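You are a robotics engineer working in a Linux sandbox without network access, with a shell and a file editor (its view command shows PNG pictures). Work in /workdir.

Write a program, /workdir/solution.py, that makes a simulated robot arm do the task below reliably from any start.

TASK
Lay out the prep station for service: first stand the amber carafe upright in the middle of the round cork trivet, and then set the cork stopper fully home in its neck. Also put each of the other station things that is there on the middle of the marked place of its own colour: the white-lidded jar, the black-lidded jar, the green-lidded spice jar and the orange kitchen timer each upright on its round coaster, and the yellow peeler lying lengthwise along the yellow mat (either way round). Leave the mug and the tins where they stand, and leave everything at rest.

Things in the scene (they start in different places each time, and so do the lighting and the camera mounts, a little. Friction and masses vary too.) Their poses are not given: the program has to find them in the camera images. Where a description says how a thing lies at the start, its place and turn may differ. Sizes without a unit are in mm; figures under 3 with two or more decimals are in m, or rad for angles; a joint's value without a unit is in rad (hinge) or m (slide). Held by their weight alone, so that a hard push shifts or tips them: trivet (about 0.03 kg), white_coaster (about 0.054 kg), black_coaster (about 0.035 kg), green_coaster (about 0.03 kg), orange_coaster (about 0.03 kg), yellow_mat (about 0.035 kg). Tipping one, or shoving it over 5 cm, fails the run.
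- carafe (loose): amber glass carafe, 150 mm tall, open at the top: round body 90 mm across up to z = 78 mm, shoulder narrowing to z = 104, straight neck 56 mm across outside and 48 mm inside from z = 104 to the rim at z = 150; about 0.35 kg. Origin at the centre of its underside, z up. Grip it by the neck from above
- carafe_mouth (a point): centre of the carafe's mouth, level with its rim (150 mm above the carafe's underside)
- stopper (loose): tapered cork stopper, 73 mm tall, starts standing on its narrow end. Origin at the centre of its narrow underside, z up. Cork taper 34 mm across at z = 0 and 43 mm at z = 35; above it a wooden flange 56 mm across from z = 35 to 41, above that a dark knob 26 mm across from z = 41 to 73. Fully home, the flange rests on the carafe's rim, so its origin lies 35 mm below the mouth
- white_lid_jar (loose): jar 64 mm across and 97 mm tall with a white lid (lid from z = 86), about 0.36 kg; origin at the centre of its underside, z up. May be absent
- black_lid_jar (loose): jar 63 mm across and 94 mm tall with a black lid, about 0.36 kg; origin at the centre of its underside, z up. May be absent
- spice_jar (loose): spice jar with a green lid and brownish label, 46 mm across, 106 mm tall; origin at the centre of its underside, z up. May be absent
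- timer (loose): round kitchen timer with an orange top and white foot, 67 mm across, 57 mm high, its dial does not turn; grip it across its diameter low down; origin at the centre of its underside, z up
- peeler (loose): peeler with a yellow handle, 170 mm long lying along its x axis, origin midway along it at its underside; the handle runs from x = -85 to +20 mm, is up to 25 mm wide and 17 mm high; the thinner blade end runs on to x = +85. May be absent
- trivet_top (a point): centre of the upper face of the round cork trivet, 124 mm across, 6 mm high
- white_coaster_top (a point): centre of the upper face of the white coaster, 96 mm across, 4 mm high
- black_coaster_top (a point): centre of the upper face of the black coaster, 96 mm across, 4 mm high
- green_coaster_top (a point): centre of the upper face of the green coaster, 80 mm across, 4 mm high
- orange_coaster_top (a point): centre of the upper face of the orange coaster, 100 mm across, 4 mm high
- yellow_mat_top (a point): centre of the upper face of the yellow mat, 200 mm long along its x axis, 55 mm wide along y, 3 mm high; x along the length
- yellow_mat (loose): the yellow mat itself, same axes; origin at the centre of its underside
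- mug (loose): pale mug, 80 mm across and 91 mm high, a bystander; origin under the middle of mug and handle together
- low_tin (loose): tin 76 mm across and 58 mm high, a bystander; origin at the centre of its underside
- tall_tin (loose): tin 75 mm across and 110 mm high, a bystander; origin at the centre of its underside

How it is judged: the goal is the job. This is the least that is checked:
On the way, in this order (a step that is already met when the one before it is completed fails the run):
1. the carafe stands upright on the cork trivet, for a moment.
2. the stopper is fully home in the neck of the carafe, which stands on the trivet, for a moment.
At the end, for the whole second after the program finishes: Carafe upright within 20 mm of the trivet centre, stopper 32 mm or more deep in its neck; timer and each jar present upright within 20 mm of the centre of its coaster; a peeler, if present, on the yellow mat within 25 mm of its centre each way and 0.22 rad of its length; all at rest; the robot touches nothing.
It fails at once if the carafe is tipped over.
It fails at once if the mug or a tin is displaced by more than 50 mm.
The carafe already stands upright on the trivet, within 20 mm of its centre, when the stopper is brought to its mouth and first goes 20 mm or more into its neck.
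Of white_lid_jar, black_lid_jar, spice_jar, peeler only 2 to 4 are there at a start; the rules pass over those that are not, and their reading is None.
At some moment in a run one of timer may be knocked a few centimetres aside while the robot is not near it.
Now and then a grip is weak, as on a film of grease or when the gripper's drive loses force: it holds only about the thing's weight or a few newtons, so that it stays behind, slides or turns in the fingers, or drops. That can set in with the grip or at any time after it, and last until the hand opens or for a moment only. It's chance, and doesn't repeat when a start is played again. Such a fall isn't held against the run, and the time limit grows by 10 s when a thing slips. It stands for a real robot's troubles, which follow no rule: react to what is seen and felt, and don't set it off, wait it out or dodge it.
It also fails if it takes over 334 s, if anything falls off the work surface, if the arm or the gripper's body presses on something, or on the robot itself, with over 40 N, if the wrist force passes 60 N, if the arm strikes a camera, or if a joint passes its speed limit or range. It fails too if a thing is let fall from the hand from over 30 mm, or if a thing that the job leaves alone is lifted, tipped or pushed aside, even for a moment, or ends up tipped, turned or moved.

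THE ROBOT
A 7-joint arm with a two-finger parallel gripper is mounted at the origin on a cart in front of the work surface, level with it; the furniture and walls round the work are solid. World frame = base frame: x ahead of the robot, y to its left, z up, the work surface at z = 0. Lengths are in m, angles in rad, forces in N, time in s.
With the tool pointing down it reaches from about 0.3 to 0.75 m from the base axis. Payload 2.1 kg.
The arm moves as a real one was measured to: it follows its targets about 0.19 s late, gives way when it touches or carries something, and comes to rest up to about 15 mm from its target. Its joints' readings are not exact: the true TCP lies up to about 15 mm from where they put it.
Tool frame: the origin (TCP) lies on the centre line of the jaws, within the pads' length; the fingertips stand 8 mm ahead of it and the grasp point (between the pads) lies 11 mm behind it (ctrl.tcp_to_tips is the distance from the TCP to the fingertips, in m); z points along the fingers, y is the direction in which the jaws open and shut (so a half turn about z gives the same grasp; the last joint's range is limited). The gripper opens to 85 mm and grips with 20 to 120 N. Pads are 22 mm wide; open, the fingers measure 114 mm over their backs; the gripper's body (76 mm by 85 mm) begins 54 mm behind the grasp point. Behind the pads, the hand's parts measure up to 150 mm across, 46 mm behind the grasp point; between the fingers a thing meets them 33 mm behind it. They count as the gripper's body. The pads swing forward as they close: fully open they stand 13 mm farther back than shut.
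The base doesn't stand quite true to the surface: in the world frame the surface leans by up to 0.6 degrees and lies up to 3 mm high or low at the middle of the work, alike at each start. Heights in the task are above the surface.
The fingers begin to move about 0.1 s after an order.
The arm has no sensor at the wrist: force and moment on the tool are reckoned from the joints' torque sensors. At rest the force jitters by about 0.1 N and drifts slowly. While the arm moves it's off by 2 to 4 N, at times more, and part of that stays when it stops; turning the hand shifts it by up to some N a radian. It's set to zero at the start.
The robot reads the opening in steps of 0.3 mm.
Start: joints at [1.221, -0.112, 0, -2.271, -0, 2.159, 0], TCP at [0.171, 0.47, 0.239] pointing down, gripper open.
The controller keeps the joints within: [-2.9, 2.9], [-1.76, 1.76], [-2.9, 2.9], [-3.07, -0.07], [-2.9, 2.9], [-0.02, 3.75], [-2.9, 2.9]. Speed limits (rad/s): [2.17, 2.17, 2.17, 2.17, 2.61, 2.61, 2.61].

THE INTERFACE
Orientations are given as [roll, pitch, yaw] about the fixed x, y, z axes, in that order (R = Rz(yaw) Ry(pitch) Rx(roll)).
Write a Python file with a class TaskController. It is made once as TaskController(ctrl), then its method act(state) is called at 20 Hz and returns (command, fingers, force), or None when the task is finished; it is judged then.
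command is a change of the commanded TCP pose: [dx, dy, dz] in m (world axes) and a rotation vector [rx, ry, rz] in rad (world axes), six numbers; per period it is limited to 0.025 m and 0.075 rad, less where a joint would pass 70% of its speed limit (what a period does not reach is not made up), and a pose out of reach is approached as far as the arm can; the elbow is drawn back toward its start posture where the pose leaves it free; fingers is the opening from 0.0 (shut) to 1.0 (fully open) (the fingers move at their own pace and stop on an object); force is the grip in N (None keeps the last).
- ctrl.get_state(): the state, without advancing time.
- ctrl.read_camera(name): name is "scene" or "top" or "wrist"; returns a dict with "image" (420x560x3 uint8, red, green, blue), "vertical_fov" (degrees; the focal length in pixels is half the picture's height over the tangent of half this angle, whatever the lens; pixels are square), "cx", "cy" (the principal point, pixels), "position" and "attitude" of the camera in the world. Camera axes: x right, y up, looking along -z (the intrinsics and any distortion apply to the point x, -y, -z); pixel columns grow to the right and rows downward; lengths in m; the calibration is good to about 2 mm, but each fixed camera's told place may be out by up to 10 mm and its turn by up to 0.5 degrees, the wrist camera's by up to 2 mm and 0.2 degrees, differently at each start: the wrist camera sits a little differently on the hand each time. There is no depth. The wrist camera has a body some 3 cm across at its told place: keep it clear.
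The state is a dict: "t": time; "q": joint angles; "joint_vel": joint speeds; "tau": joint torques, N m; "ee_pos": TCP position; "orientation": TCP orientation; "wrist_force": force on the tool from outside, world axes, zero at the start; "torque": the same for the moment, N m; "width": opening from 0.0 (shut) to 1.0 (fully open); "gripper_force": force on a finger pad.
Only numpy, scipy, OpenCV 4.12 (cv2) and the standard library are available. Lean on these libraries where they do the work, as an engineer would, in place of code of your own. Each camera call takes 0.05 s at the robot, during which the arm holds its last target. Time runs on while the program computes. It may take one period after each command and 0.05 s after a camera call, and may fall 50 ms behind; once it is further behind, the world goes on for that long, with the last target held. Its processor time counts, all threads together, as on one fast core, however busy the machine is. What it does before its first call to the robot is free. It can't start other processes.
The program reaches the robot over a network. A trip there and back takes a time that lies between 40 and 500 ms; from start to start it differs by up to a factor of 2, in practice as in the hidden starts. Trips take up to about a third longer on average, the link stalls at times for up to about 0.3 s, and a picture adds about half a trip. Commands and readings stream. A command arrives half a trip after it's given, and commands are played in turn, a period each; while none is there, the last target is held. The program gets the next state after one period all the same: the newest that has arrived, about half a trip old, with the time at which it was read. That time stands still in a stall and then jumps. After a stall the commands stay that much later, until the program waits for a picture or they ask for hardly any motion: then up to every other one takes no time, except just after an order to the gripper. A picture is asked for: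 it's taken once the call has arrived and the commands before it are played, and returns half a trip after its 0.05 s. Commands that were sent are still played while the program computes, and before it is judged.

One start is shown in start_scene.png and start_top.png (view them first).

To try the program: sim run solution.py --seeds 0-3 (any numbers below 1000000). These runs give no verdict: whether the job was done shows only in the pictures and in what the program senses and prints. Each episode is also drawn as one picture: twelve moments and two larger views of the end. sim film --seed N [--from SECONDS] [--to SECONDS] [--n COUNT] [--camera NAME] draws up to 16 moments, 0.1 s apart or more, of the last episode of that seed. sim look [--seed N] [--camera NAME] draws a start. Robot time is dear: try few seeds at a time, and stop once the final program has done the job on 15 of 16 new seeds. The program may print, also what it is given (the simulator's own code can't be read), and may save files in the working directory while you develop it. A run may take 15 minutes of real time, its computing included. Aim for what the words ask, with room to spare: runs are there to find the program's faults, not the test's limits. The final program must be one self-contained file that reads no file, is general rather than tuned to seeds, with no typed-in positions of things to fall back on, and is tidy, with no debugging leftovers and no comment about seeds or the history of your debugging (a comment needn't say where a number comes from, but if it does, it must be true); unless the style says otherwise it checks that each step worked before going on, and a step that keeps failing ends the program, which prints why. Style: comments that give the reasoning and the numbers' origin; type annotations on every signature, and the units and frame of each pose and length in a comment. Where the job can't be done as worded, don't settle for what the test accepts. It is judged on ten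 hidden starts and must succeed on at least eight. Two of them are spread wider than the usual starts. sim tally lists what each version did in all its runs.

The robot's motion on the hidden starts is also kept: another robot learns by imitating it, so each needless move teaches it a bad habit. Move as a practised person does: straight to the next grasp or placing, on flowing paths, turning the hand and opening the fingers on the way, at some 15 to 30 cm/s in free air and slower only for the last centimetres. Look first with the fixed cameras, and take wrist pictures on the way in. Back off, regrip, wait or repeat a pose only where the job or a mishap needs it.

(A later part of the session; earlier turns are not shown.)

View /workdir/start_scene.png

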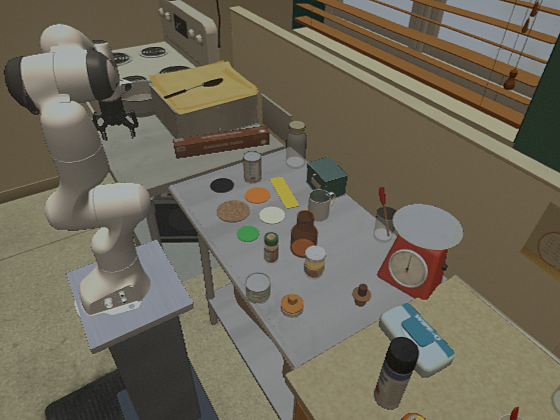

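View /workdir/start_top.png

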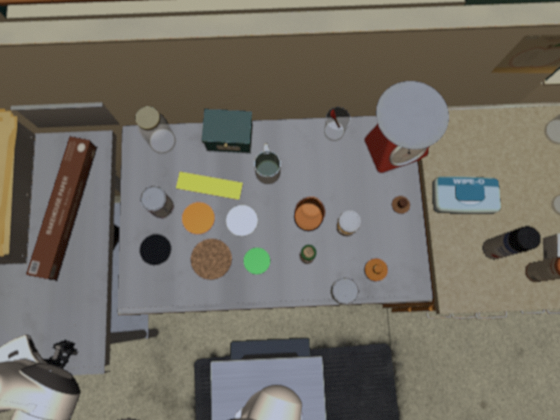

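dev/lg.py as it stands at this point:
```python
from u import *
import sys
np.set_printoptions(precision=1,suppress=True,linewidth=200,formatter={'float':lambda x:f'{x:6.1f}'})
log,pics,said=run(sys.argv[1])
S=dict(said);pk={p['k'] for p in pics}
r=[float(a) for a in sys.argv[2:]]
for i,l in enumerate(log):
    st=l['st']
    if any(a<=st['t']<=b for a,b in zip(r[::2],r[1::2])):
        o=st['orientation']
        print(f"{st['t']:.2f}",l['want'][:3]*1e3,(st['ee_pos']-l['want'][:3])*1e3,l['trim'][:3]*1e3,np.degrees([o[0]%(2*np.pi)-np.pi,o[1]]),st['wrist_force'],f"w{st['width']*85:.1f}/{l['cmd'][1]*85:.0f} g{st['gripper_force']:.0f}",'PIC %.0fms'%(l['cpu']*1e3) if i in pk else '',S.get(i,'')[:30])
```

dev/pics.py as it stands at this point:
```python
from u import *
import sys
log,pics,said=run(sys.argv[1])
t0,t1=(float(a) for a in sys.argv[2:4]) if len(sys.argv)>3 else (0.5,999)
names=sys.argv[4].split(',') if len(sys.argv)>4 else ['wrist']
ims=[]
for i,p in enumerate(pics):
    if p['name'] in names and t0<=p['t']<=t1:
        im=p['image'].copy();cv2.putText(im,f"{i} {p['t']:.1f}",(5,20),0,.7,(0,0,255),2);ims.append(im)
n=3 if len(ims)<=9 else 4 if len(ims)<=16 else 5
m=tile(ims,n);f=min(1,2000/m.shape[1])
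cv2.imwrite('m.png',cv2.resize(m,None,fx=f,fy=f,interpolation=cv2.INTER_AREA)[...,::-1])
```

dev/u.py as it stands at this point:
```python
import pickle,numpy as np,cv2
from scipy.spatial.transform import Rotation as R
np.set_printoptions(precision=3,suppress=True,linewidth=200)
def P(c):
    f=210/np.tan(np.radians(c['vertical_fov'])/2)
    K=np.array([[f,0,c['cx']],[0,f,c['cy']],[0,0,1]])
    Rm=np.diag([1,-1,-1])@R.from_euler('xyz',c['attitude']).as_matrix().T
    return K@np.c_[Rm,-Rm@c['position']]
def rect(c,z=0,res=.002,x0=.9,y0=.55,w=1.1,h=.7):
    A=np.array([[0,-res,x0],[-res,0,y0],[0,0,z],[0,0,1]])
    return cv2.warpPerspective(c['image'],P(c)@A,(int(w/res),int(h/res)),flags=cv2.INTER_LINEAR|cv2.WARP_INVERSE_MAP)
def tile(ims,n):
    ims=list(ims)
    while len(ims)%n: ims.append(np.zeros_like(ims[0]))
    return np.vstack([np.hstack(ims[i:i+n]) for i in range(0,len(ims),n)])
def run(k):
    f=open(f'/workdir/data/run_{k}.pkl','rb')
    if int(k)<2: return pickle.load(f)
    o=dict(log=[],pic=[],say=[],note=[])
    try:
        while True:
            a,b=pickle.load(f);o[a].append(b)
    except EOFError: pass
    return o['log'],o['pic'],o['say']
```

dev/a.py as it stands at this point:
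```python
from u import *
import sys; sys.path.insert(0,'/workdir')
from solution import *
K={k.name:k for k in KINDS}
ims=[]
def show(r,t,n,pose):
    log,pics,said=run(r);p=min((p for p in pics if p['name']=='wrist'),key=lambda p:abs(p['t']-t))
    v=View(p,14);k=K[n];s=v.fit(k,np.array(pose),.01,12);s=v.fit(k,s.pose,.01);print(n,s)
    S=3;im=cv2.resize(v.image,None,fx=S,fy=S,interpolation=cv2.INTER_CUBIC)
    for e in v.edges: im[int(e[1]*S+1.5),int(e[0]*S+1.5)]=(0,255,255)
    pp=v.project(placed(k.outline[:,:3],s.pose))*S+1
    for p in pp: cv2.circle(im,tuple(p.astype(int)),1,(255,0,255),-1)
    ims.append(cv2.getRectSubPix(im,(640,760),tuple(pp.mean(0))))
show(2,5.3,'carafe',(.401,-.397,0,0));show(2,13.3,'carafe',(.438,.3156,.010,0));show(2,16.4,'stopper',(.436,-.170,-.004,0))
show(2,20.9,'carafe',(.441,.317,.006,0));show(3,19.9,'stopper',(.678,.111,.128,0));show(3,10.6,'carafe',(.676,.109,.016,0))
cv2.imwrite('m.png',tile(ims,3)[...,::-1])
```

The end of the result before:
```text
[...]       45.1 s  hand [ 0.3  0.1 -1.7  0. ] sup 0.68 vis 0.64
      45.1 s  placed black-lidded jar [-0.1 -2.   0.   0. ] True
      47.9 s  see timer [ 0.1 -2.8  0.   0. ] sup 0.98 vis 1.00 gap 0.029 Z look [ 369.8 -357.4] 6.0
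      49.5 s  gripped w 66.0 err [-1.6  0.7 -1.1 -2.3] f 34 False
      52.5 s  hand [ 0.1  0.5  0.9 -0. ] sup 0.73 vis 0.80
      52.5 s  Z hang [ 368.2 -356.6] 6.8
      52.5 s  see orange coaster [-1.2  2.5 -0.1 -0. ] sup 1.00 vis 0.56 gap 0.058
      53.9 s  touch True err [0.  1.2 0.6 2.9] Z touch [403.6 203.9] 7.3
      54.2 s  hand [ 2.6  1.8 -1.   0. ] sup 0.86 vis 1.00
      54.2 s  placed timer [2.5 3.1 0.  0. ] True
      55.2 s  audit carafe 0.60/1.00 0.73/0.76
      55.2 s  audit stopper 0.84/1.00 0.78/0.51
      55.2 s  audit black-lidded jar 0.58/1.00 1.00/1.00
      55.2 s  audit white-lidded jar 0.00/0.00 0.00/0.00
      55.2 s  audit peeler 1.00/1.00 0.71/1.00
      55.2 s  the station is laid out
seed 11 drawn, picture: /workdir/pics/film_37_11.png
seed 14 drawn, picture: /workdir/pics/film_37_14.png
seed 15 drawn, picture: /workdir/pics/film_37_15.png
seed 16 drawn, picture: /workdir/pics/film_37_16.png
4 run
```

```bash
cd /workdir; python3 dev/lg.py 7 35.2 36.9 | cut -c1-150; python3 dev/pics.py 8 11 28; cp m.png m2.png; sim film --seed 15 --from 35.3 --to 36.8 --n 12 --camera wrist
```

View /workdir/m2.png

View /workdir/pics/part_3_15.png

```text
35.27 [ 677.3 -206.7   80.1] [   3.5   -1.7    0.3] [   1.0    0.7    0.2] [  -0.1   -0.2] [  -4.4   -1.1    8.6] w61.8/0 g31  
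35.34 [ 677.3 -206.7   80.4] [   3.7   -1.7    0.3] [   1.0    0.7    0.2] [  -0.1   -0.2] [  -3.0   -2.2    7.2] w61.8/0 g35  gripped w 61.8 err [ 3.
35.38 [ 677.3 -206.7   81.6] [   3.7   -1.7   -1.0] [   1.0    0.7    0.2] [  -0.1   -0.2] [  -2.3   -2.1    4.9] w61.8/0 g34  
35.44 [ 677.3 -206.7   84.2] [   3.7   -1.7   -3.6] [   1.0    0.7    0.2] [  -0.1   -0.2] [  -2.1   -1.9    3.4] w61.8/0 g34  
35.49 [ 677.3 -206.7   88.4] [   3.7   -1.7   -7.8] [   1.0    0.7    0.2] [  -0.1   -0.2] [  -2.0   -2.2    3.5] w61.8/0 g34  
35.54 [ 677.3 -206.7   94.3] [   3.6   -1.6  -13.8] [   1.0    0.7    0.2] [  -0.1   -0.1] [  -1.7   -2.1    3.4] w62.2/0 g19  
35.59 [ 677.1 -206.4  101.8] [   3.9   -1.9  -21.3] [   1.0    0.7    0.2] [  -0.1   -0.1] [  -1.6   -1.7    2.6] w62.5/0 g16  
35.64 [ 676.1 -205.2  110.4] [   4.9   -3.1  -29.9] [   1.0    0.7    0.2] [  -0.1   -0.1] [  -1.6   -1.7    3.2] w62.5/0 g16  
35.69 [ 674.0 -202.7  119.7] [   6.9   -5.6  -39.2] [   1.0    0.7    0.2] [  -0.1   -0.1] [  -1.5   -1.7    3.9] w62.5/0 g16  
35.74 [ 670.6 -198.5  128.9] [  10.3   -9.8  -48.4] [   1.0    0.7    0.2] [  -0.1   -0.1] [  -1.5   -1.7    3.8] w62.5/0 g16  
35.79 [ 665.8 -192.6  137.5] [  15.2  -15.7  -56.9] [   1.0    0.7    0.2] [  -0.1   -0.1] [  -1.5   -1.5    1.9] w62.5/0 g16  
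35.84 [ 659.6 -185.0  145.0] [  21.4  -23.3  -64.1] [   1.0    0.7    0.2] [  -0.1   -0.1] [  -1.4   -1.6    1.2] w62.5/0 g15  
35.89 [ 652.3 -176.0  150.9] [  28.6  -32.2  -69.0] [   1.0    0.7    0.2] [  -0.1   -0.1] [  -2.0   -2.1    0.7] w62.5/0 g15  
35.94 [ 644.3 -166.2  155.1] [  36.3  -41.8  -70.7] [   1.0    0.7    0.2] [  -0.1   -0.0] [  -2.2   -1.6   -1.1] w62.5/0 g15  
35.99 [ 636.1 -155.9  157.7] [  44.0  -51.6  -68.9] [   1.0    0.7    0.2] [  -0.2   -0.0] [  -0.7   -2.1   -2.1] w62.5/0 g14  
36.04 [ 628.0 -145.7  158.9] [  51.9  -60.8  -63.6] [   1.0    0.7    0.2] [  -0.2   -0.0] [  -0.4   -1.7   -2.2] w62.5/0 g12  
36.08 [ 620.0 -135.4  159.2] [  59.9  -69.7  -57.1] [   1.0    0.7    0.2] [  -0.2   -0.0] [  -2.0   -2.9   -0.7] w62.5/0 g7  
36.14 [ 612.0 -125.1  159.2] [  68.2  -76.9  -45.9] [   1.0    0.7    0.2] [   0.1   -0.1] [  -1.3   -3.8    0.6] w57.0/0 g0  
36.18 [ 606.1 -117.3  159.2] [  74.1  -81.2  -37.3] [   1.0    0.7    0.2] [   0.4   -0.1] [  -0.7   -3.7    1.7] w50.7/0 g0  slip at [  680.1  -198.5
36.20 [ 602.1 -112.2  159.2] [  77.8  -84.6  -33.9] [   1.0    0.7    0.2] [   0.5   -0.1] [  -1.0   -3.3    2.5] w48.3/0 g0  
36.20 [ 600.1 -109.6  159.2] [  79.8  -87.2  -33.9] [   1.0    0.7    0.2] [   0.5   -0.1] [  -1.0   -3.3    2.5] w48.3/0 g0  
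36.20 [ 600.1 -109.6  159.2] [  79.8  -87.2  -33.9] [   1.0    0.7    0.2] [   0.5   -0.1] [  -1.0   -3.3    2.5] w48.3/0 g0  
36.20 [ 600.1 -109.6  159.2] [  79.8  -87.2  -33.9] [   1.0    0.7    0.2] [   0.5   -0.1] [  -1.0   -3.3    2.5] w48.3/0 g0  
36.20 [ 600.1 -109.6  159.2] [  79.8  -87.2  -33.9] [   1.0    0.7    0.2] [   0.5   -0.1] [  -1.0   -3.3    2.5] w48.3/0 g0  
36.49 [ 600.1 -109.6  159.2] [  46.6  -34.5    2.3] [   1.0    0.7    0.2] [   0.5    0.2] [  -2.9   -0.3    3.0] w2.1/0 g0  
36.54 [ 600.1 -109.6  159.2] [  39.3  -25.2    3.2] [   1.0    0.7    0.2] [   0.4    0.2] [  -1.4    0.3    2.0] w0.0/0 g0  
36.59 [ 600.1 -109.6  159.2] [  33.3  -18.3    3.5] [   1.0    0.7    0.2] [   0.3    0.2] [  -1.6   -1.2    2.3] w0.0/84 g0  
36.62 [ 600.1 -109.6  159.2] [  29.9  -15.1    3.4] [   1.0    0.7    0.2] [   0.2    0.2] [  -1.8   -0.9    3.0] w0.0/84 g0  
36.68 [ 600.1 -109.6  159.2] [  24.5  -10.5    2.6] [   1.0    0.7    0.2] [   0.1    0.2] [  -1.8   -2.6    2.7] w0.0/84 g0  
36.74 [ 600.3 -109.8  159.6] [  19.3   -6.6    1.1] [   1.0    0.7    0.2] [   0.1    0.2] [  -2.3   -3.3    2.1] w0.0/84 g0  
36.79 [ 601.2 -110.8  160.9] [  14.7   -3.1   -1.2] [   1.0    0.7    0.2] [  -0.0    0.2] [  -3.1   -1.1    1.1] w0.0/84 g0  
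36.84 [ 603.2 -112.9  163.6] [   9.8    0.8   -4.5] [   1.0    0.7    0.2] [  -0.1    0.2] [  -2.3   -1.7    2.0] w0.0/84 g0  
36.89 [ 606.4 -116.4  167.9] [   4.5    5.1   -9.1] [   1.0    0.7    0.2] [  -0.1    0.2] [  -0.8   -0.6    3.2] w0.0/84 g0  
picture: /workdir/pics/part_3_15.png
```

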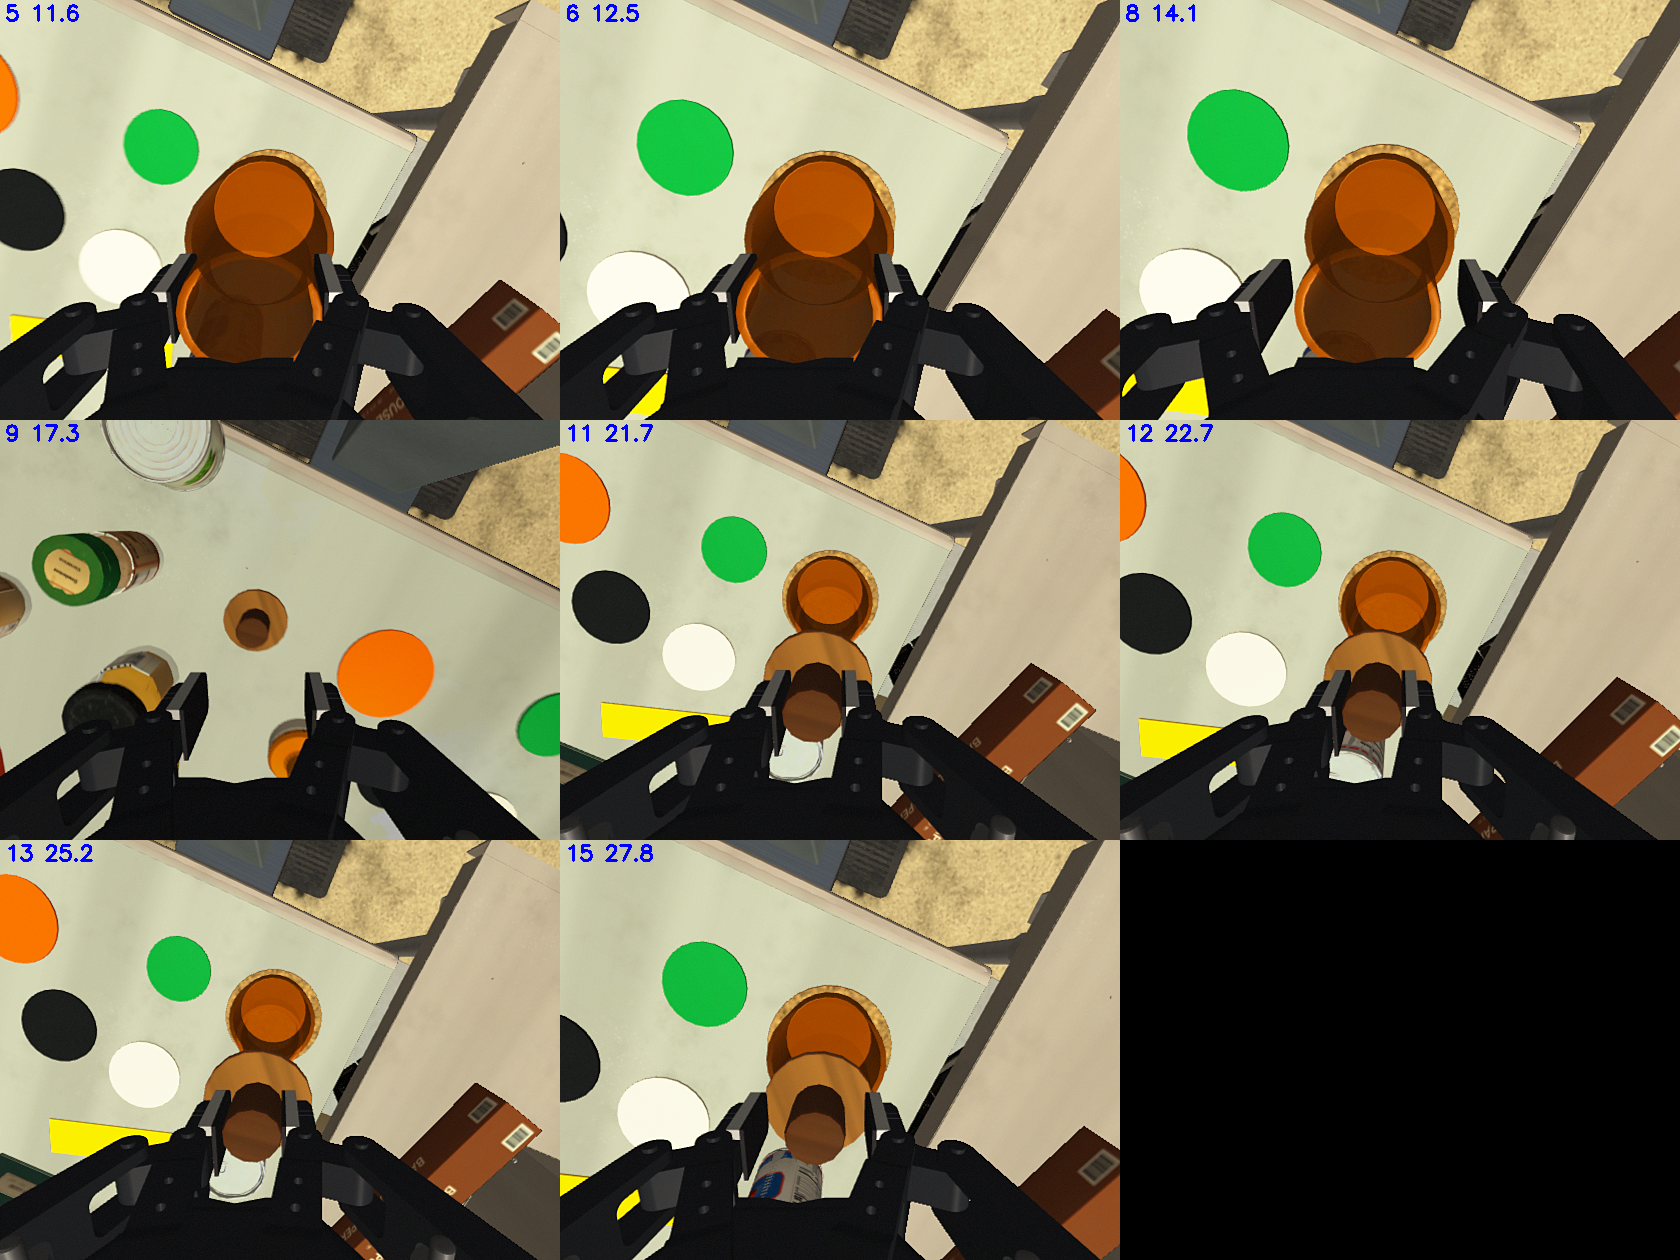

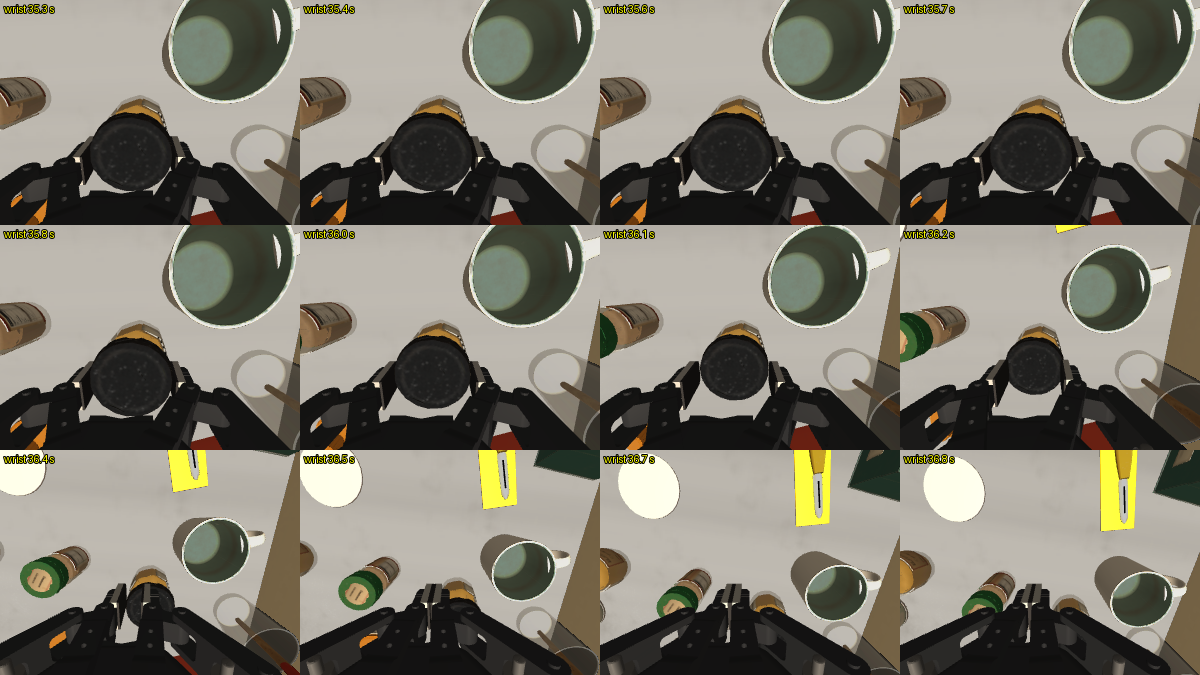

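```bash
cd /workdir; cat > dev/a.py <<'E'
from u import *
for r in range(3,10):
    log,pics,said=run(r);g=[];cur=None
    for l in log:
        if l['load']:
            if cur is None: cur=[]
            cur.append(l['st']['gripper_force'])
        elif cur: g.append(f'{cur[0]:.0f}:{min(cur[:-3]):.0f}-{max(cur):.0f}');cur=None
    print(r,g,'cpu',sorted([round(l['cpu']*1e3) for l in log[1:]])[-12:],np.median([l['cpu'] for l in log])*1e3)
log,pics,said=run(9)
w=[p for p in pics if p['name']=='wrist']
ims=[]
for z in (0,.03,.06):
    a=rect(pics[0],z,.001,.7,-.3,.4,.5);b=rect(w[1],z,.001,.7,-.3,.4,.5);c=rect(pics[1],z,.001,.7,-.3,.4,.5)
    for r in (a,b,c): r[:,::50]=0;r[::100]=0
    ims+=[a,b,c]
    a=rect(pics[0],z,.001,.7,.7,.4,.5);c=rect(pics[1],z,.001,.7,.7,.4,.5)
    for r in (a,c): r[:,::50]=0;r[::100]=0
    ims+=[a,c]
cv2.imwrite('m.png',tile(ims,5)[...,::-1])
E
python3 dev/a.py
```

View /workdir/m.png

```text
3 ['34:34-34', '29:29-30', '30:30-31', '34:34-35', '34:34-38', '34:33-37'] cpu [28, 29, 32, 33, 38, 39, 45, 48, 56, 58, 69, 70] 0.0
4 ['34:33-35', '30:30-30', '30:30-31', '34:34-35', '31:31-32', '34:34-35', '35:34-35'] cpu [36, 36, 37, 40, 43, 50, 50, 55, 61, 61, 68, 94] 0.0
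5 ['35:35-36', '29:29-33', '31:31-32', '35:34-35', '30:30-31', '34:34-35', '34:33-35', '34:34-34'] cpu [34, 36, 39, 40, 45, 49, 52, 54, 55, 59, 60, 88] 0.0
6 ['35:35-36', '30:30-30', '34:34-34', '31:31-32', '34:34-38', '34:34-37'] cpu [34, 34, 34, 37, 37, 37, 39, 48, 48, 51, 58, 63] 0.0
7 ['34:33-34', '30:30-30', '30:30-31', '35:0-35', '35:34-35', '34:34-34', '31:31-33', '34:34-38'] cpu [33, 35, 36, 38, 42, 43, 44, 47, 49, 57, 59, 74] 0.0
8 ['34:34-34', '30:30-32', '32:32-34', '34:34-35', '29:29-30', '34:34-37', '34:34-35'] cpu [37, 37, 40, 42, 44, 45, 45, 46, 49, 60, 60, 82] 0.0
9 ['35:35-36', '30:30-31', '35:34-37', '34:34-36', '34:34-37'] cpu [31, 33, 34, 34, 34, 36, 37, 42, 46, 51, 55, 56] 0.0
```

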